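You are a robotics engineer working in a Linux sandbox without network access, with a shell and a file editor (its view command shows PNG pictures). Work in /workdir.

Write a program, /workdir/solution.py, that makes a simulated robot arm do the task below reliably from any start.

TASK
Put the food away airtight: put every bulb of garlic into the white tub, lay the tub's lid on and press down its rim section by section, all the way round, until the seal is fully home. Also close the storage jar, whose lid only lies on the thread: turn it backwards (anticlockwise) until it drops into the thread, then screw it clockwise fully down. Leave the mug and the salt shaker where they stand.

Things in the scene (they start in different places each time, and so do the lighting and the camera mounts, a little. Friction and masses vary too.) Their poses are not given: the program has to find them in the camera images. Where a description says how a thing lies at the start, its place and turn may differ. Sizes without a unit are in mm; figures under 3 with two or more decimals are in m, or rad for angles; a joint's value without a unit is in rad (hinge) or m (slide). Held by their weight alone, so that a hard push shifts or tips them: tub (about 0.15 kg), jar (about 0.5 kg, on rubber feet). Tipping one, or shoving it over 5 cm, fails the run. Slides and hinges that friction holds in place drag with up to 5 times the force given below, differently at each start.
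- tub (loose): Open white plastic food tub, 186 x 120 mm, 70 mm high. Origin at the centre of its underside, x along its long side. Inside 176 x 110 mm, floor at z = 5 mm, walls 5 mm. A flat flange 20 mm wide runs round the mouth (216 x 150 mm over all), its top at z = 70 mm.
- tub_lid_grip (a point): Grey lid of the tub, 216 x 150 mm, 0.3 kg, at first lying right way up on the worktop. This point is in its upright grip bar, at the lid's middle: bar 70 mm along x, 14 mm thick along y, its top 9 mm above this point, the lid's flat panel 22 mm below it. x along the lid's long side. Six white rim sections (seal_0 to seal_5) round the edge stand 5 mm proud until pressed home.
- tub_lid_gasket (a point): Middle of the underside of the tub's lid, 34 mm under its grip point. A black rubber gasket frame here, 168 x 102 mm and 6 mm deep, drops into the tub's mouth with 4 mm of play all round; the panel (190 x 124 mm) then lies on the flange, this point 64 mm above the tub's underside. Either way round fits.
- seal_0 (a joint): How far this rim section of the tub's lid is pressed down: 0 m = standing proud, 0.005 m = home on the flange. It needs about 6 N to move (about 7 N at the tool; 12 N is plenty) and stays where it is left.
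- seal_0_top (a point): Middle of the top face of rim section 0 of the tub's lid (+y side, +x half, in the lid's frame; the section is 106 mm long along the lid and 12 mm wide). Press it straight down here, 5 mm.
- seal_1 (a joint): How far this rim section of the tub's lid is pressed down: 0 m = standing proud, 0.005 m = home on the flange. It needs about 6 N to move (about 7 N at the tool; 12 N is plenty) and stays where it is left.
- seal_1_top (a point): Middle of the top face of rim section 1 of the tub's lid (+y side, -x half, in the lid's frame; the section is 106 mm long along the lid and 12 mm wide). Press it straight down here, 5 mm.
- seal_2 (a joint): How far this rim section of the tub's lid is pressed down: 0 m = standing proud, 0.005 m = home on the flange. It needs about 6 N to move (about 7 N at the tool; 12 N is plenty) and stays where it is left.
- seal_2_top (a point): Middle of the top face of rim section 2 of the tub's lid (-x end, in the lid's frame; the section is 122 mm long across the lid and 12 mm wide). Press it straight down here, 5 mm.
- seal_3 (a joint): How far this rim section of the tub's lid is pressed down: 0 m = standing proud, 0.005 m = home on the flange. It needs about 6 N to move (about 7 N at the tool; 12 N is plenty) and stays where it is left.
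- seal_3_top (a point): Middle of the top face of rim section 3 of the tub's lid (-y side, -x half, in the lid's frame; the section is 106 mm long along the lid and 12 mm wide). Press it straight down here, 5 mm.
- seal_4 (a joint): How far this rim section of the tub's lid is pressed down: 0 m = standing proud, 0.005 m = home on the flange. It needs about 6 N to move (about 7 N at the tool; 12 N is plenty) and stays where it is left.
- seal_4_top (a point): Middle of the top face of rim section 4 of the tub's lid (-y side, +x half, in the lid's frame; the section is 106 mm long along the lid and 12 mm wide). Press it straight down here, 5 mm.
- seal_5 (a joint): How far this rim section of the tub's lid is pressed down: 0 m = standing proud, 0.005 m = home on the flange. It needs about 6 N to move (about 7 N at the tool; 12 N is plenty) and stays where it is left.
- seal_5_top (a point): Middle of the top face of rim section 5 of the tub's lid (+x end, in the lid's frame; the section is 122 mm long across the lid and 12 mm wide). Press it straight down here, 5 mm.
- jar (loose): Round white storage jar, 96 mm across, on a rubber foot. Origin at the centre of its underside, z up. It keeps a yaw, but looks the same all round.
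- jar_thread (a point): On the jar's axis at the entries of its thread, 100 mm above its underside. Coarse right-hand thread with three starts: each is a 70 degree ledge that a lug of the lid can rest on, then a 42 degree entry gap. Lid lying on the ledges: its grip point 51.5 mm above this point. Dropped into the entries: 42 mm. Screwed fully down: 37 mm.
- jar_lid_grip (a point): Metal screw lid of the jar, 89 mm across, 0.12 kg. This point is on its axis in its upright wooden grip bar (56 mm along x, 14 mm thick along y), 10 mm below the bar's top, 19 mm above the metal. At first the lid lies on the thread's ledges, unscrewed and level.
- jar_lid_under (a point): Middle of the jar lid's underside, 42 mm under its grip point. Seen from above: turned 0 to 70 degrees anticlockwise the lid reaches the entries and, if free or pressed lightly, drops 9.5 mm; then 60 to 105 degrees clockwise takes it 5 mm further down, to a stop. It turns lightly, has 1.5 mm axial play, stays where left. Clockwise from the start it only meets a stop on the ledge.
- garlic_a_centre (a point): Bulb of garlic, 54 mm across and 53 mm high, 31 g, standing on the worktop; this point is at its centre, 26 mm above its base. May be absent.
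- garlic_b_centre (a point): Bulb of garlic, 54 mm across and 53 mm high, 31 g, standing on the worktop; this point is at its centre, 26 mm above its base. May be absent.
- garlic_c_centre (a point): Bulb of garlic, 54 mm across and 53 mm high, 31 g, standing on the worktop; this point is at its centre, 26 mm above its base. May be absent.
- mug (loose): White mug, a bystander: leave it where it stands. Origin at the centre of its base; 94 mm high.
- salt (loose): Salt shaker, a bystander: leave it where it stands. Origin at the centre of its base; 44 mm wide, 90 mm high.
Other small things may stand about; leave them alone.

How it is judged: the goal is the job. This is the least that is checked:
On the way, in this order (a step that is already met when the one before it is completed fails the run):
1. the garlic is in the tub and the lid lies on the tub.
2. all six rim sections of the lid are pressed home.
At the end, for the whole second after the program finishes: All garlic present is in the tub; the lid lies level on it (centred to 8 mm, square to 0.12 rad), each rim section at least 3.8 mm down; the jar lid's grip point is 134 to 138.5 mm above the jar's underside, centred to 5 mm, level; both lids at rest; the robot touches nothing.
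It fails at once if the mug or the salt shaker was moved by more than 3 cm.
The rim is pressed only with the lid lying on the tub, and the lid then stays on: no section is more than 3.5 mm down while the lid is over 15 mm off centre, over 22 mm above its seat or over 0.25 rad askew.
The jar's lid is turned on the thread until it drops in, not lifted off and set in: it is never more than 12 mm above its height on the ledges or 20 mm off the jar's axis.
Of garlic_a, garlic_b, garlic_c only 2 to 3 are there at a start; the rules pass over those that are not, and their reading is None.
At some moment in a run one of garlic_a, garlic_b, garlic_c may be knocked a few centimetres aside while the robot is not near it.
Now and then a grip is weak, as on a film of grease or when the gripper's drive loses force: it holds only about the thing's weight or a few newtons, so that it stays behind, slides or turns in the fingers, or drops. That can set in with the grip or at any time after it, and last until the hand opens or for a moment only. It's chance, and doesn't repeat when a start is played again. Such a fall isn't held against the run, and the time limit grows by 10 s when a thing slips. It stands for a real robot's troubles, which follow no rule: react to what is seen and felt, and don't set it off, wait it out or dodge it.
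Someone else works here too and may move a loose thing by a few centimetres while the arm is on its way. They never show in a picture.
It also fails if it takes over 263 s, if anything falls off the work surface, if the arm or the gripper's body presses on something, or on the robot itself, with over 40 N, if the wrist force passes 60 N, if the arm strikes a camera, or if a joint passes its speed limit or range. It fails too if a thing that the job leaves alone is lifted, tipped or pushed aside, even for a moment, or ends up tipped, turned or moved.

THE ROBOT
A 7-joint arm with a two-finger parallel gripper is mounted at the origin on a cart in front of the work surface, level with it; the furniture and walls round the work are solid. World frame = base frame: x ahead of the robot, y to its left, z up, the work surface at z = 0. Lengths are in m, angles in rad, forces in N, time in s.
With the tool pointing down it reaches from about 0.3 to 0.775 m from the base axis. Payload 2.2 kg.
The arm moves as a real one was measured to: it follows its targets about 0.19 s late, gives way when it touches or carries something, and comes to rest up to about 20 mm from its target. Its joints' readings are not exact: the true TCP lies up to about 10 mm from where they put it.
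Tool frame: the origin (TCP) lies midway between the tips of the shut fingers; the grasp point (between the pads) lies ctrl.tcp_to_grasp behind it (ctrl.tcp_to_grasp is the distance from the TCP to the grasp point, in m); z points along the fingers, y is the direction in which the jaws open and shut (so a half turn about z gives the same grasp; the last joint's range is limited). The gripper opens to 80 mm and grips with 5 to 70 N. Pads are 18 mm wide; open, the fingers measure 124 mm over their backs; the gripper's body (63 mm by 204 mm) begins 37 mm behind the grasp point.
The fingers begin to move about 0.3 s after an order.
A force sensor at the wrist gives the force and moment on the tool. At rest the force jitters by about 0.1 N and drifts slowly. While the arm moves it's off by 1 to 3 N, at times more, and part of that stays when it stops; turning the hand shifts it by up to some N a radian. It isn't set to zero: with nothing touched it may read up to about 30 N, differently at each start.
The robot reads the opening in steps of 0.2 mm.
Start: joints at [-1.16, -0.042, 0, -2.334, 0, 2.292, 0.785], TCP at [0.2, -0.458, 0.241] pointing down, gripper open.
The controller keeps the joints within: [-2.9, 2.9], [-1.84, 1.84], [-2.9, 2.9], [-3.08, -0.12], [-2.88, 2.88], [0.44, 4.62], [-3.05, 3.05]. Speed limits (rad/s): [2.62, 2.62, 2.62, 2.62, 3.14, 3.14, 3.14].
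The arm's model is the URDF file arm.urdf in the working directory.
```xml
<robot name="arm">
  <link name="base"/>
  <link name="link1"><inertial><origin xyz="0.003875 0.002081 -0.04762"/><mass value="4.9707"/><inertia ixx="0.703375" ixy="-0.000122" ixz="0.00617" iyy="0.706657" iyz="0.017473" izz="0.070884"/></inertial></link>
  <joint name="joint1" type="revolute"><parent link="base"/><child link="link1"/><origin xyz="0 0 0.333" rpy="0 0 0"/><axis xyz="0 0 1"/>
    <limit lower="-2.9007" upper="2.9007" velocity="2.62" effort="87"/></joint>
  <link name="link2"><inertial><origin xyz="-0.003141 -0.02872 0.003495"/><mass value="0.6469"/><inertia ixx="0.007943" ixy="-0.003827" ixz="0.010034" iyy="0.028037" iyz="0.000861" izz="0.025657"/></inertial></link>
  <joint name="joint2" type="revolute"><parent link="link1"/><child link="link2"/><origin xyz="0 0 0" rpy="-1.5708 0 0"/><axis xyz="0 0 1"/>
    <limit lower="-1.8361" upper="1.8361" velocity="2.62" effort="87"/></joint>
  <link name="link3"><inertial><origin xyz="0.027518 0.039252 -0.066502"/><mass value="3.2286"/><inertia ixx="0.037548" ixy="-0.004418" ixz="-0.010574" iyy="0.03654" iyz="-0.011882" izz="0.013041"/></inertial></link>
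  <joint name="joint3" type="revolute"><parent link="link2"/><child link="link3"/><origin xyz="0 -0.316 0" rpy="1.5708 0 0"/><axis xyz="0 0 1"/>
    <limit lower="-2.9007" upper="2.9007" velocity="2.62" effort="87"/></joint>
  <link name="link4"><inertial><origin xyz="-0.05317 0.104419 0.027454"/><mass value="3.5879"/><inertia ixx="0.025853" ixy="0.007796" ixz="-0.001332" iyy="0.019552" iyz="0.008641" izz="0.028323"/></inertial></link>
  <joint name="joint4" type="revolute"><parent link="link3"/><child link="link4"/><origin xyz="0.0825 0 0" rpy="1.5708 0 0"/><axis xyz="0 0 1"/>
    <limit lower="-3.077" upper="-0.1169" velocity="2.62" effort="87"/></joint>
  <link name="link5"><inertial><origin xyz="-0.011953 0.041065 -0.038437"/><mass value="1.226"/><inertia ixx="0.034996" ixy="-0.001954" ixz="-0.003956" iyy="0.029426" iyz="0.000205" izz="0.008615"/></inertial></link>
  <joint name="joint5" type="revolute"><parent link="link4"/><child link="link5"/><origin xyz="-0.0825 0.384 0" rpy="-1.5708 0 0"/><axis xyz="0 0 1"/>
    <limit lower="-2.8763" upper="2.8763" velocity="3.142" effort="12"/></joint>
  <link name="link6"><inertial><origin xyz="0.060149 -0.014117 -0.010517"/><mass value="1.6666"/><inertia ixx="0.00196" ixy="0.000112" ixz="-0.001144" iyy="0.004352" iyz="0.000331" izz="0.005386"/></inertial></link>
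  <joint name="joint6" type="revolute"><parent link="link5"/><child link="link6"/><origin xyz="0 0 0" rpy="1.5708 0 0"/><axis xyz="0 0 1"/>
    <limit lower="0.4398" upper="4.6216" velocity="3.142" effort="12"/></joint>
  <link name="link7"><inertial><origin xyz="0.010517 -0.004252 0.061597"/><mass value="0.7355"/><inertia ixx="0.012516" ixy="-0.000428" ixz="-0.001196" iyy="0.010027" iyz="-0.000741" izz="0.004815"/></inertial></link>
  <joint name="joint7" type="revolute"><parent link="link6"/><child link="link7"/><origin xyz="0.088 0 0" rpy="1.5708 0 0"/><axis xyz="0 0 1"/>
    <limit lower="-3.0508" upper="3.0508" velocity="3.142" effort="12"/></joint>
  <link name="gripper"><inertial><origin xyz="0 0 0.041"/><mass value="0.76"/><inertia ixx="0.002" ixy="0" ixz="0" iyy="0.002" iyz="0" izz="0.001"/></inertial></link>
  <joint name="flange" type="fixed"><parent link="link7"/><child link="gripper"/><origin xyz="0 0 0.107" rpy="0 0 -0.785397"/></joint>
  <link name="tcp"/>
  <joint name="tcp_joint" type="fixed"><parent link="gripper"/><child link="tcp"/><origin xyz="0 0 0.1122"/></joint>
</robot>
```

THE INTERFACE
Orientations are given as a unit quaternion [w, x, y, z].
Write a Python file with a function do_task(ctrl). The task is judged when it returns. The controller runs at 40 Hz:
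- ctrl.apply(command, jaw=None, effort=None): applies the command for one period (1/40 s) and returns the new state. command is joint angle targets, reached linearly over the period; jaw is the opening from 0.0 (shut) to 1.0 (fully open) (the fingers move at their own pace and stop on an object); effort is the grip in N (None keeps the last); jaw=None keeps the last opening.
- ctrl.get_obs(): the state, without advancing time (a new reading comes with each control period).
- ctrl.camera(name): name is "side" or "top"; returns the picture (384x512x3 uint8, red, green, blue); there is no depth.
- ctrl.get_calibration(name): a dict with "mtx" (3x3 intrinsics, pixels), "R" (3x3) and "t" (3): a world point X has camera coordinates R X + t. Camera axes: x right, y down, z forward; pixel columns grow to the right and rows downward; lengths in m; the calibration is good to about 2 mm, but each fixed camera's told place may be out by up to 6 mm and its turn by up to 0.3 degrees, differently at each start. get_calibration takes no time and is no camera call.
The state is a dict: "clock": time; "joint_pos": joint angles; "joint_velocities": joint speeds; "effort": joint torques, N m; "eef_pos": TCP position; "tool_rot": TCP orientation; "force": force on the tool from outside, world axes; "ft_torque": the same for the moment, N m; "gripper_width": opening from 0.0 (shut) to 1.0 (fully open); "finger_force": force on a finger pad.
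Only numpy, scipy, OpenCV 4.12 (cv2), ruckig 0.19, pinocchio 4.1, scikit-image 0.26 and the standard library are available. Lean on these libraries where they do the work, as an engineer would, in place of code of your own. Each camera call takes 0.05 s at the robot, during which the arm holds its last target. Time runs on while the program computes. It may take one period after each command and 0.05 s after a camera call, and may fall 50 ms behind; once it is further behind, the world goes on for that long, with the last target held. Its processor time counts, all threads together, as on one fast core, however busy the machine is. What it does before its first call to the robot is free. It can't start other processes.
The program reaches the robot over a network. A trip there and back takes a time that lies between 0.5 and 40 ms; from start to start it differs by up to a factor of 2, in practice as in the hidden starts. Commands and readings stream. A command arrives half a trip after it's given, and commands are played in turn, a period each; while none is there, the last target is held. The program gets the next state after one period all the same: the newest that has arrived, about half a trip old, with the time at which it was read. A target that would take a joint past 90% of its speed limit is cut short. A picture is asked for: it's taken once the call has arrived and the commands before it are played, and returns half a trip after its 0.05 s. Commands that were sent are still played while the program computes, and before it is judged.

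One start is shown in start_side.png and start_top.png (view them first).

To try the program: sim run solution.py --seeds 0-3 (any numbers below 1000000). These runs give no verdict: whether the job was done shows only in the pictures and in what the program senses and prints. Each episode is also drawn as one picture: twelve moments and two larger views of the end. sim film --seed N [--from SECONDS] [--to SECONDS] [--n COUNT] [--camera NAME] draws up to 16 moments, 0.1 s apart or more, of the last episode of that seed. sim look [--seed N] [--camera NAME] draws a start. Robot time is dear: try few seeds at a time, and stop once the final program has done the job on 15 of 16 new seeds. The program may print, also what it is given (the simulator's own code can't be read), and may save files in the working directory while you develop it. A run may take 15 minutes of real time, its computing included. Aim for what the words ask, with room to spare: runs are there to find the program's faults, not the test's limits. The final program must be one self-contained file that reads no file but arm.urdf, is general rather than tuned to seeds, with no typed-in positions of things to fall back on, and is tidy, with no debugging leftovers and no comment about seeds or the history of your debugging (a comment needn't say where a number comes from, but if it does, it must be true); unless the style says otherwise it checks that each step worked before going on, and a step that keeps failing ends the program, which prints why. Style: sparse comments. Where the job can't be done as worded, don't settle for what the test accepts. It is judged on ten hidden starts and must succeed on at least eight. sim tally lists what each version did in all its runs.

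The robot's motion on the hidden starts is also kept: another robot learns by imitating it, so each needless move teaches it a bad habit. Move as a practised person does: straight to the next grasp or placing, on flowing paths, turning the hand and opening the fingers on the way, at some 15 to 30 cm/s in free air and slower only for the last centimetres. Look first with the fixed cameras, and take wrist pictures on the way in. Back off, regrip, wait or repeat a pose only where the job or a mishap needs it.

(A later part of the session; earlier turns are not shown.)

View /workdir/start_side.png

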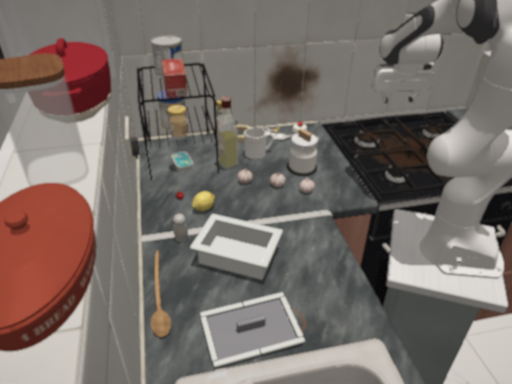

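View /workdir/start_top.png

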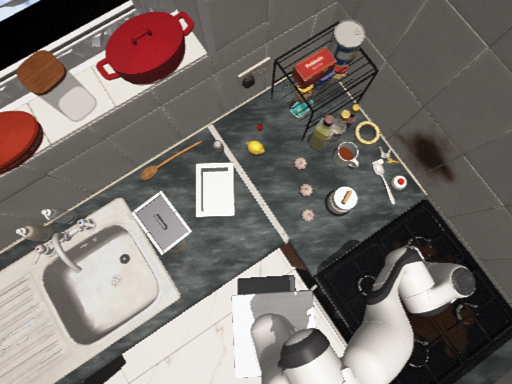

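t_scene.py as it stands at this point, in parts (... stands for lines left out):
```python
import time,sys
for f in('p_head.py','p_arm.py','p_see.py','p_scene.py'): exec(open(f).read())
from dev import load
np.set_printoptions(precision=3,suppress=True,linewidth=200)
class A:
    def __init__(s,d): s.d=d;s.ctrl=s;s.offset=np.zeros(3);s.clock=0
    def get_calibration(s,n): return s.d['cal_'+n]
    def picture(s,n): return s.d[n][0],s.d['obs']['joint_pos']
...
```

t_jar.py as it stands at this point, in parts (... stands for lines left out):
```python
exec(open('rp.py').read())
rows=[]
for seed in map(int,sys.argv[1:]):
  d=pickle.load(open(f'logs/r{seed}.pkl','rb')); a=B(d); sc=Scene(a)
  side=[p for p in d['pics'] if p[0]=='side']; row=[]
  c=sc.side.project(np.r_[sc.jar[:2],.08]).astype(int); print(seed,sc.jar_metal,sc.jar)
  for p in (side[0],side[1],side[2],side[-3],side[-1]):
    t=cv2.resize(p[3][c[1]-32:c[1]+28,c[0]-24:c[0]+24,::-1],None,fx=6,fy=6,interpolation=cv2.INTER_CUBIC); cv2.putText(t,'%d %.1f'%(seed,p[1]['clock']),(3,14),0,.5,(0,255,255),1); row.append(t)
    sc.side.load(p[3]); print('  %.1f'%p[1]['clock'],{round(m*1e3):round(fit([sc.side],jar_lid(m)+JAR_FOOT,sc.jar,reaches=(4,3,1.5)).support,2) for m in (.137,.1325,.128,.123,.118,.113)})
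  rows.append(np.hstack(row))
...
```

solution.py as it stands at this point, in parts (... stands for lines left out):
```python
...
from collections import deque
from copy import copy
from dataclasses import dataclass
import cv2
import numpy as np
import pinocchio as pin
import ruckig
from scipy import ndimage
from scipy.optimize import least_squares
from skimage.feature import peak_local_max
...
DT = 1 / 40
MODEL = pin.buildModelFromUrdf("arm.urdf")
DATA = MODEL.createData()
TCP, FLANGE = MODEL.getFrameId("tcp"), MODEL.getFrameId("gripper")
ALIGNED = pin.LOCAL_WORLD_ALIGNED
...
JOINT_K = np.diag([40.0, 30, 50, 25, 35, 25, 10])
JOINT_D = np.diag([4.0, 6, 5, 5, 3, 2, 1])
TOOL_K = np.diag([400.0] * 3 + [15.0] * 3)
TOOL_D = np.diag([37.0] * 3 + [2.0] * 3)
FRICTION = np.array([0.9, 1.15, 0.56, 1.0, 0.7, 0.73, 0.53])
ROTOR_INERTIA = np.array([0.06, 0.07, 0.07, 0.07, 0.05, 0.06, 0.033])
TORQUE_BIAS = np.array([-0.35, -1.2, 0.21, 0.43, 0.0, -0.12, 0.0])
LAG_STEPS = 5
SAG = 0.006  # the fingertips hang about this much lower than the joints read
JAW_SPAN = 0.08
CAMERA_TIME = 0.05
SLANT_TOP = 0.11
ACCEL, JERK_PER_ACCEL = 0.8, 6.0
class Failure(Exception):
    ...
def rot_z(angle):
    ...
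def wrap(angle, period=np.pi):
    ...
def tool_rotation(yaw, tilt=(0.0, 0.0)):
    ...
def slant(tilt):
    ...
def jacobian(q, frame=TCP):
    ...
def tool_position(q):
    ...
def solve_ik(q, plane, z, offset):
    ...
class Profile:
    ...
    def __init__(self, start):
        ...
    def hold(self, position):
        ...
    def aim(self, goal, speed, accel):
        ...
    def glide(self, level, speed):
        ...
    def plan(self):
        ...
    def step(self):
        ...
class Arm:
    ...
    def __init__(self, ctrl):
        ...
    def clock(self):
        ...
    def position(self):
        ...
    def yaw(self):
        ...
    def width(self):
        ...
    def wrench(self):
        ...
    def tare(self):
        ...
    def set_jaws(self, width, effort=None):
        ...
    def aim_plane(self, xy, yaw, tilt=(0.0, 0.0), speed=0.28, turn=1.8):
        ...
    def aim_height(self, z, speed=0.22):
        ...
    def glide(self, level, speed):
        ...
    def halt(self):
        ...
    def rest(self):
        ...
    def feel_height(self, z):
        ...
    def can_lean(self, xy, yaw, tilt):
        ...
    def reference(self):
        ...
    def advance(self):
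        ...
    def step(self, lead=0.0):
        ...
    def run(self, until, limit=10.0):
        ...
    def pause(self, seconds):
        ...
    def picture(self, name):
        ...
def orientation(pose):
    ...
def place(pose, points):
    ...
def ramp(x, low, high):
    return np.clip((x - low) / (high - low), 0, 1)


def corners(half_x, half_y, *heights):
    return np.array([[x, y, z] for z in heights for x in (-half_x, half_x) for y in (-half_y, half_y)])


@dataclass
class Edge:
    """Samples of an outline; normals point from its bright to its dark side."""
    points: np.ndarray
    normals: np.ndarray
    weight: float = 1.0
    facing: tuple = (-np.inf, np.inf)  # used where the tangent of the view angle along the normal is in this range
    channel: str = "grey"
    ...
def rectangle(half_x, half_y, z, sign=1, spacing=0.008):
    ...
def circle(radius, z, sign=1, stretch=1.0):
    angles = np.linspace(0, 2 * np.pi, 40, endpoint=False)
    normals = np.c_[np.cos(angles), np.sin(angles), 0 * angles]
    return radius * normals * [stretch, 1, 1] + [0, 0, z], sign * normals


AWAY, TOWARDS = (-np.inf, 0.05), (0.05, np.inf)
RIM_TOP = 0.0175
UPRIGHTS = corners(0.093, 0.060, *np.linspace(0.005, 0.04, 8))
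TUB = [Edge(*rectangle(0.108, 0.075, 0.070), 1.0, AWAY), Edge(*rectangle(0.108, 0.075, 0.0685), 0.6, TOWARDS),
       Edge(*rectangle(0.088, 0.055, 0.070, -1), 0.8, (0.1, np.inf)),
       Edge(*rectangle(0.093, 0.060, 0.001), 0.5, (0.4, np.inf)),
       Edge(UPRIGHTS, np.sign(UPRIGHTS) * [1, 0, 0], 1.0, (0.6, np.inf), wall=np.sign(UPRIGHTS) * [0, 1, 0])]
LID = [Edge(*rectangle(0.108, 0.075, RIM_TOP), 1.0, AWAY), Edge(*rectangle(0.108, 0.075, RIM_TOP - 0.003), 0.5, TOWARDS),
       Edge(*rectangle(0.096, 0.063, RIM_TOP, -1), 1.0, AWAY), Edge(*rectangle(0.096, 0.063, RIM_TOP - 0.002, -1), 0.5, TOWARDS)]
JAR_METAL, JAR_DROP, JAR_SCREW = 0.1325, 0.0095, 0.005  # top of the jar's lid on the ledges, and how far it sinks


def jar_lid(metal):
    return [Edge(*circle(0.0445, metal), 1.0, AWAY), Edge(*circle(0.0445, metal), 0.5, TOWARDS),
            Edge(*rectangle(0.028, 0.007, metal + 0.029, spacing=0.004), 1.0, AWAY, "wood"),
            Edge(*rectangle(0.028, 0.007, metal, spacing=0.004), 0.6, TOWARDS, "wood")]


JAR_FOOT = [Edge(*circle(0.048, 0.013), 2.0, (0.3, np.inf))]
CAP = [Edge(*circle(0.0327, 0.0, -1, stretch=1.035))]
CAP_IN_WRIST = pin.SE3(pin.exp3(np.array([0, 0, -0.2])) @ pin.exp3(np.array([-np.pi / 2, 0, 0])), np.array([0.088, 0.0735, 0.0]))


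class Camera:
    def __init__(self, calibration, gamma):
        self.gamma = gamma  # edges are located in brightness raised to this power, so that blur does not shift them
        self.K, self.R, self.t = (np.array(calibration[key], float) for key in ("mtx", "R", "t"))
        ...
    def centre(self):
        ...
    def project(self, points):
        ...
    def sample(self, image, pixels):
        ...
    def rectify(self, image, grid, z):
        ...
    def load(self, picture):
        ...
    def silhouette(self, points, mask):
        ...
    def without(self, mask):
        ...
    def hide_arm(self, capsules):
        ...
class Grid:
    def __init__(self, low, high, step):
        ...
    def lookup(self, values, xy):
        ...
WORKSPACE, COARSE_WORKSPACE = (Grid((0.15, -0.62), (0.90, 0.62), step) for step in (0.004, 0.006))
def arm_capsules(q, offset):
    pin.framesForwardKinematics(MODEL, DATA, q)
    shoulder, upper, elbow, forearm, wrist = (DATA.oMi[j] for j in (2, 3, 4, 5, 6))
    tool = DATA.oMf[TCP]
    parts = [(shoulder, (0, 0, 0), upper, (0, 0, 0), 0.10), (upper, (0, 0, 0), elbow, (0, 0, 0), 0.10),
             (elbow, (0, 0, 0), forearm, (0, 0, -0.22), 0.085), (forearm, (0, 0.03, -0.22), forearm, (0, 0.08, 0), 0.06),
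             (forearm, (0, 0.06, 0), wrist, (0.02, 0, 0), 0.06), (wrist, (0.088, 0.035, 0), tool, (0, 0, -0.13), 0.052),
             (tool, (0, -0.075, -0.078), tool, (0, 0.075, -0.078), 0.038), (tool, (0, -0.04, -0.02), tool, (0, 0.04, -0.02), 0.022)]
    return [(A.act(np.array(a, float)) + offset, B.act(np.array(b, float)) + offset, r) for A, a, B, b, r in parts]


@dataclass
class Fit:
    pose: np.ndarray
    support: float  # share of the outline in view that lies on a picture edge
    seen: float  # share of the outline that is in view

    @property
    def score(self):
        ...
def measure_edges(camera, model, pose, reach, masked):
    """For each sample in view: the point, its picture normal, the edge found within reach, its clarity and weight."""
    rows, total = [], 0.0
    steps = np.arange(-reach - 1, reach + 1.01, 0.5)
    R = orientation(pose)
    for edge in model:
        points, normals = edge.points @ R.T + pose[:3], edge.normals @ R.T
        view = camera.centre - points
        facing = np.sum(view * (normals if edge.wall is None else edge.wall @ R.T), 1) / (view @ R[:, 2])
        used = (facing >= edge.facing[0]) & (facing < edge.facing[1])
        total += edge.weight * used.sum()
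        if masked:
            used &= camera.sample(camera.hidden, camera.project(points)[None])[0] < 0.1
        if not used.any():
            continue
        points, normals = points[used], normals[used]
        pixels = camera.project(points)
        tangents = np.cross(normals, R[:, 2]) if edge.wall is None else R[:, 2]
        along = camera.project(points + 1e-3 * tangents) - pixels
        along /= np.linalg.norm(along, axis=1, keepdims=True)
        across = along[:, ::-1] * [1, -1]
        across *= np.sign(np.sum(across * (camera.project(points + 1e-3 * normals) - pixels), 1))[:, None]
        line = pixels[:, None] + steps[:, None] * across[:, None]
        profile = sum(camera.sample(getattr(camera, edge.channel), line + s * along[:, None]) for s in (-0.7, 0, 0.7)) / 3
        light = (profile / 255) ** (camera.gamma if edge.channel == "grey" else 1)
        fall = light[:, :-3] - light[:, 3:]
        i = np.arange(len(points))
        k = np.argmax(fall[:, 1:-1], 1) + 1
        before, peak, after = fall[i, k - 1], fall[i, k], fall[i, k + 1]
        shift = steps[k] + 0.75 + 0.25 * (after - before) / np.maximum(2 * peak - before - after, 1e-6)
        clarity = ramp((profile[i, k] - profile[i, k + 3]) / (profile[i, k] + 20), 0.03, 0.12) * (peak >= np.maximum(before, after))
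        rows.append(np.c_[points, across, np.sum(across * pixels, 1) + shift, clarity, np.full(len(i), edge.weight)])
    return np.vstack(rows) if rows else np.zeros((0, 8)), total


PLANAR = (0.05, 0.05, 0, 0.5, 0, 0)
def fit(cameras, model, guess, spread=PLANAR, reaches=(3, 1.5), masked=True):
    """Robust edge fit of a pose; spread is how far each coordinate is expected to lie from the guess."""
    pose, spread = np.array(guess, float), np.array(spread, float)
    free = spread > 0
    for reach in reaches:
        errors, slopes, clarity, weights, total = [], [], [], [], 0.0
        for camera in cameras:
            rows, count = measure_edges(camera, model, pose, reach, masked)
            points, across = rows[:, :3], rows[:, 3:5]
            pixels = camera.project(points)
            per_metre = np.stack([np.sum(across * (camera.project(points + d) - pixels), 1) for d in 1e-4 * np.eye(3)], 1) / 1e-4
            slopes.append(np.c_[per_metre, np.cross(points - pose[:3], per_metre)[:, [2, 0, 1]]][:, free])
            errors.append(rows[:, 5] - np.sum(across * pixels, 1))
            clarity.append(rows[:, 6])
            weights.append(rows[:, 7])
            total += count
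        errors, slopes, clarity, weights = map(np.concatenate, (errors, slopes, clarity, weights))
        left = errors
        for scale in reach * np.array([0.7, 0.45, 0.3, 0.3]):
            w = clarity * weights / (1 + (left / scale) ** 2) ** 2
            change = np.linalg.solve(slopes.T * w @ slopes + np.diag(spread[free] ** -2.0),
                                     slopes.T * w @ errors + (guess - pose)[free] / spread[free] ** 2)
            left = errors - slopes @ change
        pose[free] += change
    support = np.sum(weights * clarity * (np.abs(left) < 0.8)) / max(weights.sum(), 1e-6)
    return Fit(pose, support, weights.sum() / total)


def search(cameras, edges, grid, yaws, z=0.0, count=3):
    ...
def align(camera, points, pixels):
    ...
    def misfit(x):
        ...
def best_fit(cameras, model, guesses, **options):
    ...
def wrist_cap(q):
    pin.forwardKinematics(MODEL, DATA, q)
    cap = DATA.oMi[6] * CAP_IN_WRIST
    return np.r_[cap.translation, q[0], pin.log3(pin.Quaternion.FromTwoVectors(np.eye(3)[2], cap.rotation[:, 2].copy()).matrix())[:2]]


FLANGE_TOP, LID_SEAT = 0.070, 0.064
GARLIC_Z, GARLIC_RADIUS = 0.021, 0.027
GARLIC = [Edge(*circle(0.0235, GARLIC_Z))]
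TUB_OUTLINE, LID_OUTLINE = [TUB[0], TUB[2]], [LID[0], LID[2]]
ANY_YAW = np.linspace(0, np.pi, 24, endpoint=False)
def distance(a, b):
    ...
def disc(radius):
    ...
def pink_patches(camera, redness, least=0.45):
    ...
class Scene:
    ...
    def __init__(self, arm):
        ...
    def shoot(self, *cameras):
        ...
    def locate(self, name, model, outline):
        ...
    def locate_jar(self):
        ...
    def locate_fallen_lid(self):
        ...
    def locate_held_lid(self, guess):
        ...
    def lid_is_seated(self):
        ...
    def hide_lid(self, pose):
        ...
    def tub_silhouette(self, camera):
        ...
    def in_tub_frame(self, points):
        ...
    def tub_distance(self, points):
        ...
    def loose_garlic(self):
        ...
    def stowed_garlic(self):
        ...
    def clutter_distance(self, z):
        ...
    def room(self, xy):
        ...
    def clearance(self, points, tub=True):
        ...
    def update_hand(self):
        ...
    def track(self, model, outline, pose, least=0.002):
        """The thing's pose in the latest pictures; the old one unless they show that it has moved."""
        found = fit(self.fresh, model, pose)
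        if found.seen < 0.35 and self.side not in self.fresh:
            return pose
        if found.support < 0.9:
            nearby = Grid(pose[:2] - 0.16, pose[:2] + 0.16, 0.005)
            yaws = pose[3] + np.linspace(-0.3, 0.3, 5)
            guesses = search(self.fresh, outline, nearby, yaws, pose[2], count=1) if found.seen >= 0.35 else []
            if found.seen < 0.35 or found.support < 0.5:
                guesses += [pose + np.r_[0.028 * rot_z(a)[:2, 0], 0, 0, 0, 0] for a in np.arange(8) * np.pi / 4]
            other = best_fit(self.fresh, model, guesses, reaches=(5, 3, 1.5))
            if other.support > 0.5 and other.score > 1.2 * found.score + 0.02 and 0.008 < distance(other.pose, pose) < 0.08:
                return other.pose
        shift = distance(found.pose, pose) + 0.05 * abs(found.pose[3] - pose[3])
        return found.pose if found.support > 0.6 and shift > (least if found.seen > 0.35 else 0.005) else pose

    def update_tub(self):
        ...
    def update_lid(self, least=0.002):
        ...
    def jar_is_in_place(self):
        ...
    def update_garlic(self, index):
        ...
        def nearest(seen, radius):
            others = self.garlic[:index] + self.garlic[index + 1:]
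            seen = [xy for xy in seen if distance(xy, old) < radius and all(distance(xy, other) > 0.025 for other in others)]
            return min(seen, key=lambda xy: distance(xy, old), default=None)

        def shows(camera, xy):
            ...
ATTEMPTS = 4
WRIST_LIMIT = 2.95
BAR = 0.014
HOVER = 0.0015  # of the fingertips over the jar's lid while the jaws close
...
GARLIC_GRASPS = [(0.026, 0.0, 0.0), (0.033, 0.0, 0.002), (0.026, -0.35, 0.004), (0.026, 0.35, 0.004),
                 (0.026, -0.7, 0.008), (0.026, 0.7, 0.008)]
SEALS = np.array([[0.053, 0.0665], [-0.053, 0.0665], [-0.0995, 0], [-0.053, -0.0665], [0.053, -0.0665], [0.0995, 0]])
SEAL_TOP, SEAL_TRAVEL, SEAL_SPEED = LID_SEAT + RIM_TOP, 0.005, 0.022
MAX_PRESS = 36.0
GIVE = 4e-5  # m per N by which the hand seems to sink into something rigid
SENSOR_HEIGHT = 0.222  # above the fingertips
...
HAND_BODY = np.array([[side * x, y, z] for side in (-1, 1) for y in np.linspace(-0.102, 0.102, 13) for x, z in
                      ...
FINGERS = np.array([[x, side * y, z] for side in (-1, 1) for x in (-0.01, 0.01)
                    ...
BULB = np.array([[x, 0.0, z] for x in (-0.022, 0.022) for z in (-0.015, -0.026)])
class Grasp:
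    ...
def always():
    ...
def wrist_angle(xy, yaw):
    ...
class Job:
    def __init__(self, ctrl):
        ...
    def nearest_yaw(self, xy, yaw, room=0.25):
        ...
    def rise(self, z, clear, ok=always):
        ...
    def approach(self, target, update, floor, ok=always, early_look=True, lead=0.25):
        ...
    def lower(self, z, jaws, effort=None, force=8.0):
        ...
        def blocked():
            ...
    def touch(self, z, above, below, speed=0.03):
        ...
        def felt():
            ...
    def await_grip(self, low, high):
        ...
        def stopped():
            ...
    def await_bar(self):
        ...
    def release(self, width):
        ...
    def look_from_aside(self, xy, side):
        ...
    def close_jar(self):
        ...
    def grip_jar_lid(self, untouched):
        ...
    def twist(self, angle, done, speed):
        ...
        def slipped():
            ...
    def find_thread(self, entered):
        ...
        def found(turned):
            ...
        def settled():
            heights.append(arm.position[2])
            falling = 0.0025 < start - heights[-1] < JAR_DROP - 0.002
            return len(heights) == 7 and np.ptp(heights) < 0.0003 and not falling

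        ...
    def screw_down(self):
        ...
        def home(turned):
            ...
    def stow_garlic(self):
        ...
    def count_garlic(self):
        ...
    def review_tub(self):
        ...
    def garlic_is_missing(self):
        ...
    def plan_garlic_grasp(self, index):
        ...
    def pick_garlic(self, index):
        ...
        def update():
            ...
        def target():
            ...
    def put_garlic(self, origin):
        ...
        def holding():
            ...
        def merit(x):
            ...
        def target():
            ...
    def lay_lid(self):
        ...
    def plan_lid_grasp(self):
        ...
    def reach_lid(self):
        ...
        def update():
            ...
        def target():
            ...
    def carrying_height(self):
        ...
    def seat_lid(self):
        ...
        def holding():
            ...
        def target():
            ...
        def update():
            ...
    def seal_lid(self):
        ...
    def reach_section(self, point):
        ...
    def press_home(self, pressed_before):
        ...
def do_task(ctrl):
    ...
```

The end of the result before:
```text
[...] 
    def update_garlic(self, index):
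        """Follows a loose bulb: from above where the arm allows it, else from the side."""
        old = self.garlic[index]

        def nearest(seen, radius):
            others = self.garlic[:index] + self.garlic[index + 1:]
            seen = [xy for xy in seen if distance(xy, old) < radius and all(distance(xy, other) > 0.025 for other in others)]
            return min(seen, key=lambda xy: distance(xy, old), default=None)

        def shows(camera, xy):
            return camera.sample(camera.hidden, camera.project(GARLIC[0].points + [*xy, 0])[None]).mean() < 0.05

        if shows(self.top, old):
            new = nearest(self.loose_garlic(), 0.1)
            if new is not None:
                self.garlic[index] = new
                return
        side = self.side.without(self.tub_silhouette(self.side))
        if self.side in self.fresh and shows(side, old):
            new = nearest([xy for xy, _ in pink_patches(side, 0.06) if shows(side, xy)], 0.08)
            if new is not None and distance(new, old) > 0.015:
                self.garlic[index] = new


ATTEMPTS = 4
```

```bash
cd /workdir && python - <<'E'
def sub(f,a,b,n=1):
    s=open(f).read(); assert s.count(a)==n,(f,a,s.count(a)); open(f,'w').write(s.replace(a,b))
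sub('p_task.py',"< JAR_DROP - 0.002","< JAR_DROP - 0.004")
f='p_see.py'
sub(f,'''LID = [Edge(*rectangle(0.108, 0.075, RIM_TOP), 1.0, AWAY), Edge(*rectangle(0.108, 0.075, RIM_TOP - 0.003), 0.5, TOWARDS),
       Edge(*rectangle(0.096, 0.063, RIM_TOP, -1), 1.0, AWAY), Edge(*rectangle(0.096, 0.063, RIM_TOP - 0.002, -1), 0.5, TOWARDS)]''',
'''LID = [Edge(*rectangle(0.108, 0.075, RIM_TOP), 1.0, AWAY),
       Edge(*rectangle(0.108, 0.075, RIM_TOP - 0.003), 0.5, TOWARDS),
       Edge(*rectangle(0.096, 0.063, RIM_TOP, -1), 1.0, AWAY),
       Edge(*rectangle(0.096, 0.063, RIM_TOP - 0.002, -1), 0.5, TOWARDS)]''')
sub(f,'''CAP_IN_WRIST = pin.SE3(pin.exp3(np.array([0, 0, -0.2])) @ pin.exp3(np.array([-np.pi / 2, 0, 0])), np.array([0.088, 0.0735, 0.0]))''',
'''CAP_IN_WRIST = pin.SE3(pin.rpy.rpyToMatrix(-np.pi / 2, 0.0, -0.2), np.array([0.088, 0.0735, 0.0]))''')
s=open(f).read(); a=s.index('    parts = [(shoulder'); b=s.index('@dataclass\nclass Fit')
s=s[:a]+'''    parts = [(shoulder, (0, 0, 0), upper, (0, 0, 0), 0.10),
             (upper, (0, 0, 0), elbow, (0, 0, 0), 0.10),
             (elbow, (0, 0, 0), forearm, (0, 0, -0.22), 0.085),
             (forearm, (0, 0.03, -0.22), forearm, (0, 0.08, 0), 0.06),
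             (forearm, (0, 0.06, 0), wrist, (0.02, 0, 0), 0.06),
             (wrist, (0.088, 0.035, 0), tool, (0, 0, -0.13), 0.052),
             (tool, (0, -0.075, -0.078), tool, (0, 0.075, -0.078), 0.038),
             (tool, (0, -0.04, -0.02), tool, (0, 0.04, -0.02), 0.022)]
    return [(A.act(np.array(a, float)) + offset, B.act(np.array(b, float)) + offset, r) for A, a, B, b, r in parts]


'''+s[b:]
open(f,'w').write(s)
sub(f,'''        profile = sum(camera.sample(getattr(camera, edge.channel), line + s * along[:, None]) for s in (-0.7, 0, 0.7)) / 3
''','''        image = getattr(camera, edge.channel)
        profile = sum(camera.sample(image, line + s * along[:, None]) for s in (-0.7, 0, 0.7)) / 3
''')
sub(f,'''        clarity = ramp((profile[i, k] - profile[i, k + 3]) / (profile[i, k] + 20), 0.03, 0.12) * (peak >= np.maximum(before, after))
''','''        contrast = (profile[i, k] - profile[i, k + 3]) / (profile[i, k] + 20)
        clarity = ramp(contrast, 0.03, 0.12) * (peak >= np.maximum(before, after))
''')
sub(f,'''            per_metre = np.stack([np.sum(across * (camera.project(points + d) - pixels), 1) for d in 1e-4 * np.eye(3)], 1) / 1e-4
''','''            shifted = camera.project(points + 1e-4 * np.eye(3)[:, None])
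            per_metre = np.sum(across * (shifted - pixels), 2).T / 1e-4
''')
sub(f,'''    return np.r_[cap.translation, q[0], pin.log3(pin.Quaternion.FromTwoVectors(np.eye(3)[2], cap.rotation[:, 2].copy()).matrix())[:2]]''',
'''    tilt = pin.log3(pin.Quaternion.FromTwoVectors(np.eye(3)[2], cap.rotation[:, 2].copy()).matrix())
    return np.r_[cap.translation, q[0], tilt[:2]]''')
f='p_scene.py'
sub(f,'''            if other.support > 0.5 and other.score > 1.2 * found.score + 0.02 and 0.008 < distance(other.pose, pose) < 0.08:
''','''            better = other.support > 0.5 and other.score > 1.2 * found.score + 0.02
            if better and 0.008 < distance(other.pose, pose) < 0.08:
''')
sub(f,"all(distance(xy, other) > 0.025 for other in others)]","all(distance(xy, o) > 0.025 for o in others)]")
E
cat p_head.py p_arm.py p_see.py p_scene.py p_task.py > solution.py; python -m pyflakes solution.py; echo rc $?; awk 'length>120{print FNR": "length}' solution.py; python t_scene.py | head -4; python -c "
import pinocchio as pin,numpy as np
print(np.abs(pin.exp3(np.array([0, 0, -0.2])) @ pin.exp3(np.array([-np.pi / 2, 0, 0]))-pin.rpy.rpyToMatrix(-np.pi / 2, 0.0, -0.2)).max())"; sed -n '1,300p' solution.py | grep -n -B2 -A2 "^def orientation"; sed -n '/^ATTEMPTS/,$p' solution.py
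```

```text
rc 0
0 0.26 [0.442 0.176 2.945] [0.557 0.368 2.481] [ 0.432 -0.243  0.111] [3. 1.] 0.74 3 3 []
1 0.26 [0.435 0.111 0.18 ] [0.512 0.307 2.677] [ 0.386 -0.277 -1.551] [0. 1.] 0.83 2 2 []
2 0.25 [0.548 0.179 2.978] [0.49  0.405 3.044] [ 0.567 -0.368  0.848] [3. 4.] 0.49 3 3 []
3 0.24 [0.44  0.014 0.034] [0.421 0.268 2.283] [ 0.507 -0.318 -1.276] [-0. -3.] 0.88 2 2 []
1.1102230246251565e-16
288-        share = 1 - CAMERA_TIME / max(self.clock - before["clock"], CAMERA_TIME)
289-        return picture, before["joint_pos"] + share * (self.obs["joint_pos"] - before["joint_pos"])
290:def orientation(pose):
291-    return pin.exp3(np.array([pose[4], pose[5], 0.0])) @ rot_z(pose[3])
292-
ATTEMPTS = 4
WRIST_LIMIT = 2.95
BAR = 0.014
HOVER = 0.0015  # of the fingertips over the jar's lid while the jaws close
# Ways to take a bulb: the grasp point's height, the hand's lean, and the clearance it must gain to be worth it.
GARLIC_GRASPS = [(0.026, 0.0, 0.0), (0.033, 0.0, 0.002), (0.026, -0.35, 0.004), (0.026, 0.35, 0.004),
                 (0.026, -0.7, 0.008), (0.026, 0.7, 0.008)]
SEALS = np.array([[0.053, 0.0665], [-0.053, 0.0665], [-0.0995, 0], [-0.053, -0.0665], [0.053, -0.0665], [0.0995, 0]])
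SEAL_TOP, SEAL_TRAVEL, SEAL_SPEED = LID_SEAT + RIM_TOP, 0.005, 0.022
MAX_PRESS = 36.0
GIVE = 4e-5  # m per N by which the hand seems to sink into something rigid
SENSOR_HEIGHT = 0.222  # above the fingertips

# Points swept by the hand's body, its open fingers and a bulb between them, in the tool frame about the grasp point.
HAND_BODY = np.array([[side * x, y, z] for side in (-1, 1) for y in np.linspace(-0.102, 0.102, 13) for x, z in
                      ((0.0, -0.037), (0.026, -0.037), (0.03, -0.048), (0.032, -0.06), (0.032, -0.1), (0.032, -0.14))])
FINGERS = np.array([[x, side * y, z] for side in (-1, 1) for x in (-0.01, 0.01)
                    for y, z in ((0.04, 0.005), (0.05, 0.005), (0.05, -0.01), (0.04, -0.025), (0.062, -0.025))])
BULB = np.array([[x, 0.0, z] for x in (-0.022, 0.022) for z in (-0.015, -0.026)])


@dataclass
class Grasp:
    yaw: float
    tilt: np.ndarray
    z: float
    merit: float


def always():
    return True


def wrist_angle(xy, yaw):
    return np.arctan2(xy[1], xy[0]) - yaw + np.pi / 4


class Job:
    def __init__(self, ctrl):
        self.arm = Arm(ctrl)
        self.scene = Scene(self.arm)
        self.grasp_depth = ctrl.tcp_to_grasp
        self.garlic_count = len(self.scene.garlic)
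        self.stowed = []
        self.seal_force = 6.0

    # Moves

    def nearest_yaw(self, xy, yaw, room=0.25):
        start = self.arm.plane.goal[2]
        options = start + wrap(yaw - start) + np.pi * np.array([0, -1, 1])
        return min((y for y in options if abs(wrist_angle(xy, y)) < WRIST_LIMIT - room), key=lambda y: abs(y - start))

    def rise(self, z, clear, ok=always):
        """Starts up to z and returns at the height from which a sideways move may blend in."""
        arm = self.arm
        arm.aim_height(z)
        arm.run(lambda: arm.height.pos[0] >= clear or not ok())

    def approach(self, target, update, floor, ok=always, early_look=True, lead=0.25):
        """Travels to target() = (xy, yaw, tilt) and starts down towards the floor height.

        Pictures are taken on the way in, and update() revises the target from them or vetoes it with False.
        """
        arm, scene = self.arm, self.scene
        travel_z = arm.height.goal[0]
        arm.aim_plane(*target())
        if early_look and arm.plane.time_left > 1.0:
            arm.run(lambda: arm.plane.time_left < 0.9)
            scene.shoot(scene.top)
            update()
            arm.aim_plane(*target())
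        for _ in range(ATTEMPTS):
            if not arm.run(lambda: arm.plane.time_left < 0.45 or not ok()) or not ok():
                return False
            arm.aim_height(floor, np.clip((travel_z - floor) / 0.55, 0.02, 0.17))
            arm.run(lambda: arm.plane.time_left <= lead)
            scene.shoot(scene.side, scene.top)
            scene.update_hand()
            arm.step()
            if update() is False or not ok():
                return False
            goal = arm.plane.goal
            arm.aim_plane(*target())
            if distance(arm.plane.goal, goal) < 0.01 and np.abs(arm.plane.goal - goal).max() < 0.15:
                return True
            arm.aim_plane(goal[:2], goal[2], goal[3:])
            self.rise(travel_z, travel_z - 0.025)
            arm.aim_plane(*target())
        return False

    def lower(self, z, jaws, effort=None, force=8.0):
        """Goes down to z, ordering the jaws so that they move on arrival; False if it is stopped well short."""
        arm = self.arm
        arm.tare()
        arm.aim_height(z, 0.16)

        def blocked():
            return arm.wrench[2] > force

        arm.run(lambda: blocked() or arm.height.time_left < 0.25)
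        arrived = not blocked()
        if arrived:
            arm.set_jaws(jaws, effort)
        if arm.run(blocked, 0.35):
            arm.rest()
        return arrived

    def touch(self, z, above, below, speed=0.03):
        """Comes to rest on a surface expected between z + above and z - below; False if it is not there."""
        arm = self.arm
        arm.tare()
        arm.glide(z + above, speed)

        def felt():
            return arm.wrench[2] > (4.0 if arm.position[2] < z + above else 7.0)

        arm.run(lambda: felt() or arm.height.pos[0] < z - below - 0.003)
        arm.rest()
        if not felt() or arm.position[2] > z + above + 0.001:
            return False
        arm.push = 3.0
        return True

    def await_grip(self, low, high):
        """Waits for the closing jaws to stop; True if they stop between these widths."""
        arm, widths = self.arm, deque(maxlen=3)

        def stopped():
            widths.append(arm.width)
            return arm.width < low or len(widths) == 3 and arm.width < high and np.ptp(widths) < 0.0005

        return arm.run(stopped, 1.5) and arm.width >= low

    def await_bar(self):
        return self.await_grip(BAR - 0.003, BAR + 0.002)

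    def release(self, width):
        arm = self.arm
        free = min(arm.width + 0.004, width - 0.002)
        arm.set_jaws(width)
        arm.run(lambda: arm.width > free, 1.0)

    def look_from_aside(self, xy, side):
        """Swings the arm out of the top camera's line to xy, to the left (1) or right (-1), and takes pictures."""
        arm = self.arm
        arm.load = 0.0
        self.rise(0.21, 0.17)
        bearing = np.arctan2(xy[1], xy[0]) + (0.6 if side > 0 else -0.75)
        spot = 0.42 * np.array([np.cos(bearing), np.sin(bearing)])
        arm.aim_plane(spot, self.nearest_yaw(spot, arm.plane.goal[2]))
        arm.run(lambda: arm.plane.time_left == 0)
        self.scene.shoot(self.scene.side, self.scene.top)

    # Jar

    def close_jar(self):
        arm, scene = self.arm, self.scene
        untouched = True
        for attempt in range(ATTEMPTS):
            if attempt:
                arm.aim_height(arm.position[2])
                self.release(0.06)
                self.look_from_aside(scene.jar, -1)
                scene.locate_jar()
            if self.grip_jar_lid(untouched):
                self.find_thread(entered=untouched and scene.jar_metal < JAR_METAL)
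                untouched = False
                if self.screw_down():
                    arm.aim_height(arm.height.pos[0])
                    self.release(JAW_SPAN)
                    self.rise(0.175, 0.14)
                    return
        raise Failure("the jar's lid would not screw down")

    def grip_jar_lid(self, untouched):
        arm, scene = self.arm, self.scene
        xy = scene.jar[:2]
        # The half turn of the hand that leaves the wrist room for the turns to come.
        middle = 0.15 if scene.jar_metal == JAR_METAL else -0.55
        yaw = scene.jar[3] + np.pi * np.round((wrist_angle(xy, scene.jar[3]) - middle) / np.pi)
        arm.set_jaws(0.042)
        if not (self.approach(lambda: (xy, yaw), scene.jar_is_in_place, scene.jar_metal + 0.037, early_look=False)
                and self.touch(scene.jar_metal, 0.009 + JAR_METAL - scene.jar_metal, 0.02)):
            return False
        if untouched:
            # The lid is on the ledges or in the entries; a clear height by touch outweighs the picture.
            scene.jar_metal = min((JAR_METAL, JAR_METAL - JAR_DROP),
                                  key=lambda z: abs(z - arm.position[2]) + 0.5 * abs(z - scene.jar_metal))
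            arm.feel_height(scene.jar_metal)
        arm.aim_height(arm.position[2] + HOVER)
        arm.set_jaws(0.0, 35)
        scene.shoot(scene.top)
        scene.update_hand()
        return self.await_bar()

    def twist(self, angle, done, speed):
        """Turns the jar's lid until done(angle turned), gripping afresh if it slips or the wrist runs out of travel."""
        arm, turned = self.arm, 0.0
        xy = arm.plane.goal[:2]

        def slipped():
            return arm.width > BAR + 0.004

        for _ in range(ATTEMPTS):
            start, wrist = arm.yaw, arm.obs["joint_pos"][6]
            way = np.clip(angle - turned, wrist - WRIST_LIMIT, wrist + WRIST_LIMIT)
            arm.aim_plane(xy, start + way, turn=speed)
            while arm.plane.time_left > 0 and not slipped():
                arm.step()
                if done(abs(turned + arm.yaw - start)):
                    arm.halt()
                    return True
            if way == angle - turned and not slipped():
                return False
            turned += arm.yaw - start
            arm.halt()
            if slipped():
                turned -= 0.3 * np.sign(angle)
                self.release(0.04)
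            else:
                self.release(JAW_SPAN)
                arm.aim_height(arm.position[2] + 0.005)
                arm.run(lambda: arm.width > 0.07, 1.0)
                arm.aim_plane(xy, arm.yaw - np.pi * np.sign(angle))
                arm.run(lambda: arm.plane.time_left == 0)
                self.touch(arm.position[2] - 0.005, 0.006, 0.012)
            arm.set_jaws(0.0)
            self.await_bar()
            arm.zero[5] += arm.wrench[5]
        return False

    def find_thread(self, entered):
        """Turns the lid backwards until it drops, or, if it already sits in the entries, until it meets their end."""
        arm = self.arm
        start, drags, heights = arm.height.goal[0] - HOVER, [], deque(maxlen=7)
        arm.zero[5] += arm.wrench[5]
        arm.push = 3.0

        def found(turned):
            if turned > 0.05:
                drags.append(abs(arm.wrench[5]))
            at_stop = len(drags) > 6 and min(drags[-3:]) > min(np.median(drags[:-3]) + 0.07, 0.3)
            return start - arm.position[2] > 0.0025 or entered and (at_stop or turned > 0.75)

        def settled():
            heights.append(arm.position[2])
            falling = 0.0025 < start - heights[-1] < JAR_DROP - 0.004
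            return len(heights) == 7 and np.ptp(heights) < 0.0003 and not falling

        self.twist(1.45, found, 0.8)
        arm.run(settled, 1.5)

    def screw_down(self):
        """The stop lies a fixed turn beyond half depth; the jar yields on its feet there, so torque tells little."""
        arm = self.arm
        entry, halfway = arm.position[2], None

        def home(turned):
            nonlocal halfway
            if halfway is None and entry - arm.position[2] > JAR_SCREW / 2:
                halfway = turned
            return halfway is not None and turned > halfway + 0.65

        return self.twist(-2.6, home, 0.9) and entry - arm.position[2] > JAR_SCREW - 0.001

    # Garlic

    def stow_garlic(self):
        arm, scene = self.arm, self.scene
        mishaps = 0
        while scene.garlic:
            index = int(np.argmax([self.plan_garlic_grasp(i).merit - 0.02 * distance(xy, arm.position)
                                   for i, xy in enumerate(scene.garlic)]))
            if self.pick_garlic(index) and self.put_garlic(scene.garlic.pop(index)):
                continue
            mishaps += 1
            if mishaps > ATTEMPTS + 1:
                raise Failure("the garlic could not be got into the tub")
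            self.count_garlic()

    def count_garlic(self):
        """Finds every bulb again, in the tub or out of it."""
        scene = self.scene
        for xy, side in ((scene.tub, 1), (scene.tub[:2] - [0, 0.2], -1)):
            self.look_from_aside(xy, side)
            scene.update_tub()
            scene.garlic, self.stowed = scene.loose_garlic(), scene.stowed_garlic() or []
            if scene.garlic or len(self.stowed) >= max(self.garlic_count, 2):
                return
        raise Failure("a bulb of garlic is neither in the tub nor in sight")

    def review_tub(self):
        self.scene.update_tub()
        seen = self.scene.stowed_garlic()
        if seen is not None and len(seen) == len(self.stowed):
            self.stowed = seen

    def garlic_is_missing(self):
        seen = self.scene.stowed_garlic()
        return len(self.stowed if seen is None else seen) < max(self.garlic_count, 2) or bool(self.scene.loose_garlic())

    def plan_garlic_grasp(self, index):
        """The grasp that keeps the hand clear of the bulb's neighbours with the least turning and leaning."""
        scene, xy = self.scene, self.scene.garlic[index]
        yaws = [self.nearest_yaw(xy, yaw) for yaw in ANY_YAW]
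        hand, grasps = np.vstack([HAND_BODY, FINGERS, BULB]), []
        for z, lean, cost in GARLIC_GRASPS:
            tilts = [lean * rot_z(yaw)[:2, 1] for yaw in yaws]
            points = np.array([hand @ tool_rotation(yaw, tilt).T for yaw, tilt in zip(yaws, tilts)]) + [*xy, z]
            gaps = scene.clearance(points)
            for other in scene.garlic[:index] + scene.garlic[index + 1:]:
                gaps = np.minimum(gaps, np.linalg.norm(points - [*other, GARLIC_Z], axis=-1) - GARLIC_RADIUS + 0.006)
            for yaw, tilt, gap in zip(yaws, tilts, gaps.min(1)):
                turning = abs(yaw - self.arm.plane.pos[2]) + abs(wrap(yaw - scene.tub[3]))
                grasps.append(Grasp(yaw, tilt, z, min(gap, 0.014) - 0.002 * turning - cost))
            if cost == 0 and gaps.min(1).max() > 0.008:
                break
        grasps.sort(key=lambda grasp: -grasp.merit)
        return next(g for g in grasps if not g.tilt.any() or self.arm.can_lean(xy, g.yaw, g.tilt))

    def pick_garlic(self, index):
        arm, scene = self.arm, self.scene
        grasp = self.plan_garlic_grasp(index)

        def update():
            nonlocal grasp
            bulb, tub = scene.garlic[index], scene.tub
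            self.review_tub()
            scene.update_garlic(index)
            if max(distance(bulb, scene.garlic[index]), distance(tub, scene.tub)) > 0.006:
                grasp = self.plan_garlic_grasp(index)

        def target():
            return scene.garlic[index] - grasp.z * slant(grasp.tilt), grasp.yaw, grasp.tilt

        arm.set_jaws(JAW_SPAN)
        gripped = (self.approach(target, update, 0.062)
                   and self.lower(grasp.z - self.grasp_depth * np.cos(np.linalg.norm(grasp.tilt)), 0.0, 25)
                   and self.await_grip(0.036, 0.066))
        if not gripped:
            self.release(JAW_SPAN)
        return gripped

    def put_garlic(self, origin):
        """False if the bulb is lost on the way."""
        arm, scene = self.arm, self.scene
        slots = np.linspace(-1, 1, 11) * (0.055 if self.garlic_count > 2 else 0.04)

        def holding():
            return arm.width > 0.033

        def merit(x):
            room = min((abs(x - other) for other in self.stowed), default=abs(x))
            return room - 0.05 * distance(place(scene.tub, [x, 0, 0]), origin)

        def target():
            xy = place(scene.tub, [slot, 0, 0])[:2]
            return xy, self.nearest_yaw(xy, scene.tub[3])

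        crowded = arm.plane.goal[3:].any() or scene.room(np.linspace(origin, scene.tub[:2], 10)).min() < 0.08
        self.rise(0.135 if crowded else 0.115, 0.10 if crowded else 0.075, holding)
        for _ in range(ATTEMPTS):
            slot = max(slots, key=merit)
            if holding() and self.approach(target, scene.update_tub, 0.092, holding, early_look=False):
                # The fingers fit between the tub's walls only near their tips and barely opened.
                body = HAND_BODY @ tool_rotation(arm.plane.goal[2]).T + [*arm.plane.goal[:2], 0.052]
                z = (0.052 if scene.clearance(body, tub=False).min() > 0.006 else 0.066) - self.grasp_depth
                opening = arm.width + 0.006
                if self.lower(z, opening, force=6.0) and holding():
                    self.release(opening)
                    self.stowed.append(slot)
                    self.rise(0.115, 0.066)
                    return True
            if not holding():
                return False
            self.look_from_aside(scene.tub, -1)
            self.review_tub()
        raise Failure("there is no way into the tub for the garlic")

    # Tub lid

    def lay_lid(self):
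        scene = self.scene
        for attempt in range(ATTEMPTS):
            grip = self.reach_lid()
            if attempt == 0 and self.garlic_is_missing():
                self.count_garlic()
                self.stow_garlic()
                continue
            if grip is not None and self.lower(grip, 0.0, 60) and self.await_bar() and self.seat_lid():
                return
            self.arm.aim_height(self.arm.height.pos[0])
            self.release(0.06)
            self.look_from_aside(scene.tub, -1)
            scene.locate_fallen_lid()
            scene.hide_lid(scene.lid)
            scene.update_tub()
            if scene.lid_is_seated():
                scene.lid = np.r_[scene.lid[:2], LID_SEAT, scene.lid[3], 0, 0]
                return
        raise Failure("the lid could not be laid on the tub")

    def plan_lid_grasp(self):
        """Where on the bar the fingertips go, in the lid's frame: low and central unless the hand's body needs room."""
        scene = self.scene
        options = np.array([[x, 0, z] for x in (0.0, -0.015, 0.015) for z in (0.021, 0.030)])
        body = HAND_BODY * [1, -1, -1] + [0, 0, self.grasp_depth]
        gaps = scene.clearance(place(scene.lid, options[:, None] + body)).min(1)
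        return options[np.argmax(np.minimum(gaps, 0.006) - 0.3 * np.abs(options[:, 0]) - 0.1 * options[:, 2])]

    def reach_lid(self):
        """Brings the hand over the lid's bar; returns the height at which to grip, or None."""
        arm, scene = self.arm, self.scene
        level = np.abs(scene.lid[4:]).max() < 0.02
        grip = self.plan_lid_grasp()

        def update():
            nonlocal grip
            lid, tub = scene.lid, scene.tub
            if level:
                scene.update_lid()
            if distance(scene.lid, scene.tub) > 0.17:
                scene.update_tub()
            if max(distance(lid, scene.lid), distance(tub, scene.tub)) > 0.005:
                grip = self.plan_lid_grasp()

        def target():
            point, tilt = place(scene.lid, grip), scene.lid[4:]
            return point[:2] - point[2] * slant(tilt), self.nearest_yaw(point, scene.lid[3]), tilt

        arm.set_jaws(0.045 if level else 0.07)
        return place(scene.lid, grip)[2] if self.approach(target, update, scene.lid[2] + 0.058) else None

    def carrying_height(self):
        scene = self.scene
        start = np.r_[scene.lid[:2], 0.085, scene.lid[3], 0, 0]
        end = np.r_[scene.tub[:2], 0.085, scene.lid[3] + wrap(scene.tub[3] - scene.lid[3]), 0, 0]
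        sweep = np.array([place(pose, LID[0].points * [1, 1, 0]) for pose in np.linspace(start, end, 12)])
        height = 0.095 if scene.clearance(sweep, tub=False).min() > 0.008 else 0.112
        return max(height, scene.lid[2] + 0.035) + 0.1 * np.linalg.norm(scene.lid[4:])

    def seat_lid(self):
        arm, scene = self.arm, self.scene
        # The lid's place from the fingertips and its turn, both in the hand's frame; the jaws have centred it.
        held = (scene.lid[:3] - arm.position) @ orientation(np.r_[0, 0, 0, arm.plane.goal[2:]]) * [1, 0, 1]
        twist, nudge = 0.0, np.zeros(2)

        def holding():
            return abs(arm.width - BAR) < 0.004

        def target():
            yaw = self.nearest_yaw(scene.tub, scene.tub[3] - twist)
            return scene.tub[:2] - (rot_z(yaw) @ held)[:2] + nudge, yaw

        def update():
            nonlocal held, twist
            hand = tool_position(scene.joints[scene.side]) + arm.offset
            lid = scene.locate_held_lid(np.r_[hand + rot_z(arm.yaw) @ held, arm.yaw + twist, 0, 0])
            held, twist = (lid[:3] - hand) @ rot_z(arm.yaw), lid[3] - arm.yaw
            scene.hide_lid(lid)
            scene.update_tub()

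        height = self.carrying_height()
        arm.load = 3.0
        self.rise(height - held[2], height - held[2] - 0.03, holding)
        for attempt in range(2):
            if not (holding() and self.approach(target, update, 0.083 - held[2], holding, early_look=False, lead=0.0)):
                return False
            arm.run(lambda: arm.plane.time_left < 0.3)
            if not self.touch(LID_SEAT - held[2], 0.013, 0.004):
                return False
            arm.push = 5.0
            arm.pause(0.25)
            gap = arm.position[2] + held[2] - LID_SEAT
            if holding() and abs(gap) < 0.0028:
                break
            if attempt or not 0 < gap < 0.009:
                return False
            # The gasket rests on the flange; the moment tells on which side.
            force, moment = arm.wrench[:3], arm.wrench[3:]
            contact = np.array([-moment[1], moment[0]]) - SENSOR_HEIGHT * force[:2]
            nudge = -0.0035 * contact / (np.linalg.norm(contact) + 1e-9)
            self.rise(0.09 - held[2], 0.08 - held[2], holding)
        scene.lid = np.r_[(arm.position + rot_z(arm.yaw) @ held)[:2], LID_SEAT, arm.yaw + twist, 0, 0]
        arm.load = 0.0
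        arm.aim_height(arm.position[2])
        self.release(0.035)
        self.rise(0.12, 0.10)
        return True

    # Seal

    def seal_lid(self):
        arm, scene = self.arm, self.scene
        arm.set_jaws(0.0, 40)
        scene.lid[2] -= SEAL_TRAVEL / 2  # the outline that is tracked lies between proud and pressed sections
        first = int(np.argmin(place(scene.lid, np.c_[SEALS, np.zeros(6)])[:, 1]))
        for index in np.roll(np.arange(6), -first):
            pressed = False
            for _ in range(ATTEMPTS):
                lid = scene.lid
                if self.reach_section(SEALS[index]):
                    if self.press_home(pressed):
                        break
                    pressed = True
                if scene.lid is lid:
                    self.look_from_aside(lid, -1)
                    scene.update_lid()
                else:
                    self.rise(0.12, 0.112)
            else:
                raise Failure(f"rim section {index} would not go home")
            self.rise(SEAL_TOP + 0.013, SEAL_TOP - 0.002)
        arm.aim_height(0.17)
        arm.run(lambda: arm.height.time_left == 0)

    def reach_section(self, point):
        """Sets the shut fingers on a rim section, over its inner edge so that pressing does not tip the tub."""
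        arm, scene = self.arm, self.scene
        lid = scene.lid
        xy = place(lid, [*point, 0])[:2]
        arm.aim_plane(xy, self.nearest_yaw(xy, arm.plane.goal[2], room=0.0))
        arm.run(lambda: arm.plane.time_left < 0.35)
        arm.glide(SEAL_TOP + 0.006, SEAL_SPEED)
        arm.run(lambda: arm.plane.time_left < 0.2)
        scene.shoot(scene.side)
        scene.update_lid(least=0.008)
        return scene.lid is lid and self.touch(SEAL_TOP, 0.006, 0.012, SEAL_SPEED)

    def press_home(self, pressed_before):
        """Presses harder until the section has slid down and stopped."""
        arm = self.arm
        top, heights, sliding = arm.position[2], deque(maxlen=6), False
        arm.push = min(self.seal_force - 1, 11.0)
        for _ in range(round(6 / DT)):
            arm.step()
            z, force = arm.position[2], arm.wrench[2]
            heights.append(z)
            if force < 4.0 and not sliding:
                top = min(top, z)
            travel = top - z - GIVE * force
            moving = len(heights) < 6 or np.ptp(heights) > 0.0004
            if travel > 0.0015 and not sliding:
                sliding, self.seal_force = True, np.clip(force, 6.0, MAX_PRESS - 4)
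                arm.push, arm.push_trim = min(arm.push, self.seal_force + 2), min(arm.push_trim, 0.0)
            if travel > SEAL_TRAVEL + 0.004:
                return False
            if travel > SEAL_TRAVEL - 0.0012 and not moving and force > max(self.seal_force + 3, 12.0):
                arm.feel_height(SEAL_TOP - SEAL_TRAVEL - GIVE * force)
                return True
            if arm.push > MAX_PRESS:
                # A section that was pressed before has no travel left to show; its height has to tell.
                return pressed_before and SEAL_TOP - 0.011 < z < SEAL_TOP - 0.003
            if not (sliding and moving):
                arm.push += 18 * DT
        return False


def do_task(ctrl):
    try:
        job = Job(ctrl)
        job.close_jar()
        job.stow_garlic()
        job.lay_lid()
        job.seal_lid()
        print("Done.")
    except Failure as failure:
        print("Stopped:", failure)
```

```bash
cd /workdir && python - <<'E'
f='p_task.py'
s=open(f).read(); a=s.index('    def screw_down'); b=s.index('    # Garlic')
s=s[:a]+'''    def screw_down(self):
        """Turns until the lid has run down the thread and sinks no more; at the stop the jar yields on its feet."""
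        arm = self.arm
        entry, depth, sank_at = arm.position[2], 0.0, 0.0

        def home(turned):
            nonlocal depth, sank_at
            if entry - arm.position[2] > depth + 0.0003:
                depth, sank_at = entry - arm.position[2], turned
            return depth > JAR_SCREW - 0.0013 and turned > sank_at + 0.25

        return self.twist(-2.6, home, 0.9) and depth < JAR_SCREW + 0.003

'''+s[b:]
open(f,'w').write(s)
s=open('p_see.py').read(); open('p_see.py','w').write('\n\n'+s.lstrip('\n'))
E
cat > t_home.py <<'E'
import pickle,numpy as np,pinocchio as pin
for seed in (2,3,4,5,6,7,8,9,10,11,12,13,14):
    L=pickle.load(open(f'logs/r{seed}.pkl','rb'))['log']; L=[l for l in L if l['clock']<10 and l['push'] and l['gripper_width']<.2]
    yaw=np.unwrap([np.arctan2(*pin.Quaternion(*l['tool_rot']).matrix()[[1,0],0]) for l in L]); z=np.array([l['eef_pos'][2] for l in L]); k=yaw.argmax()
    while k<len(z)-1 and yaw[k]>yaw.max()-.03: k+=1
    d=0;s=0;gap=0
    for y,h in zip(yaw[k:],z[k:]):
        if z[k]-h>d+3e-4:
            if d>.001: gap=max(gap,yaw[k]-y-s)
            d,s=z[k]-h,yaw[k]-y
    print(seed,'depth %.1f longest stall on the ramp %.2f rad, final plateau %.2f'%(d*1e3,gap,yaw[k]-yaw[-1]-s))
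E
python t_home.py; cat p_head.py p_arm.py p_see.py p_scene.py p_task.py > solution.py; python -m pyflakes solution.py; awk 'length>120' solution.py
```

```text
2 depth 4.7 longest stall on the ramp 0.16 rad, final plateau 0.13
3 depth 4.7 longest stall on the ramp 0.11 rad, final plateau 0.02
4 depth 4.4 longest stall on the ramp 0.25 rad, final plateau 0.20
5 depth 5.1 longest stall on the ramp 0.14 rad, final plateau 0.20
6 depth 4.2 longest stall on the ramp 0.11 rad, final plateau 0.00
7 depth 4.8 longest stall on the ramp 0.11 rad, final plateau 0.25
8 depth 4.5 longest stall on the ramp 0.11 rad, final plateau 0.29
9 depth 4.8 longest stall on the ramp 0.16 rad, final plateau 0.16
10 depth 4.8 longest stall on the ramp 0.11 rad, final plateau 0.09
11 depth 4.8 longest stall on the ramp 0.11 rad, final plateau 0.20
12 depth 5.2 longest stall on the ramp 0.11 rad, final plateau 0.09
13 depth 5.1 longest stall on the ramp 0.09 rad, final plateau 0.20
14 depth 5.0 longest stall on the ramp 0.11 rad, final plateau 0.18
```

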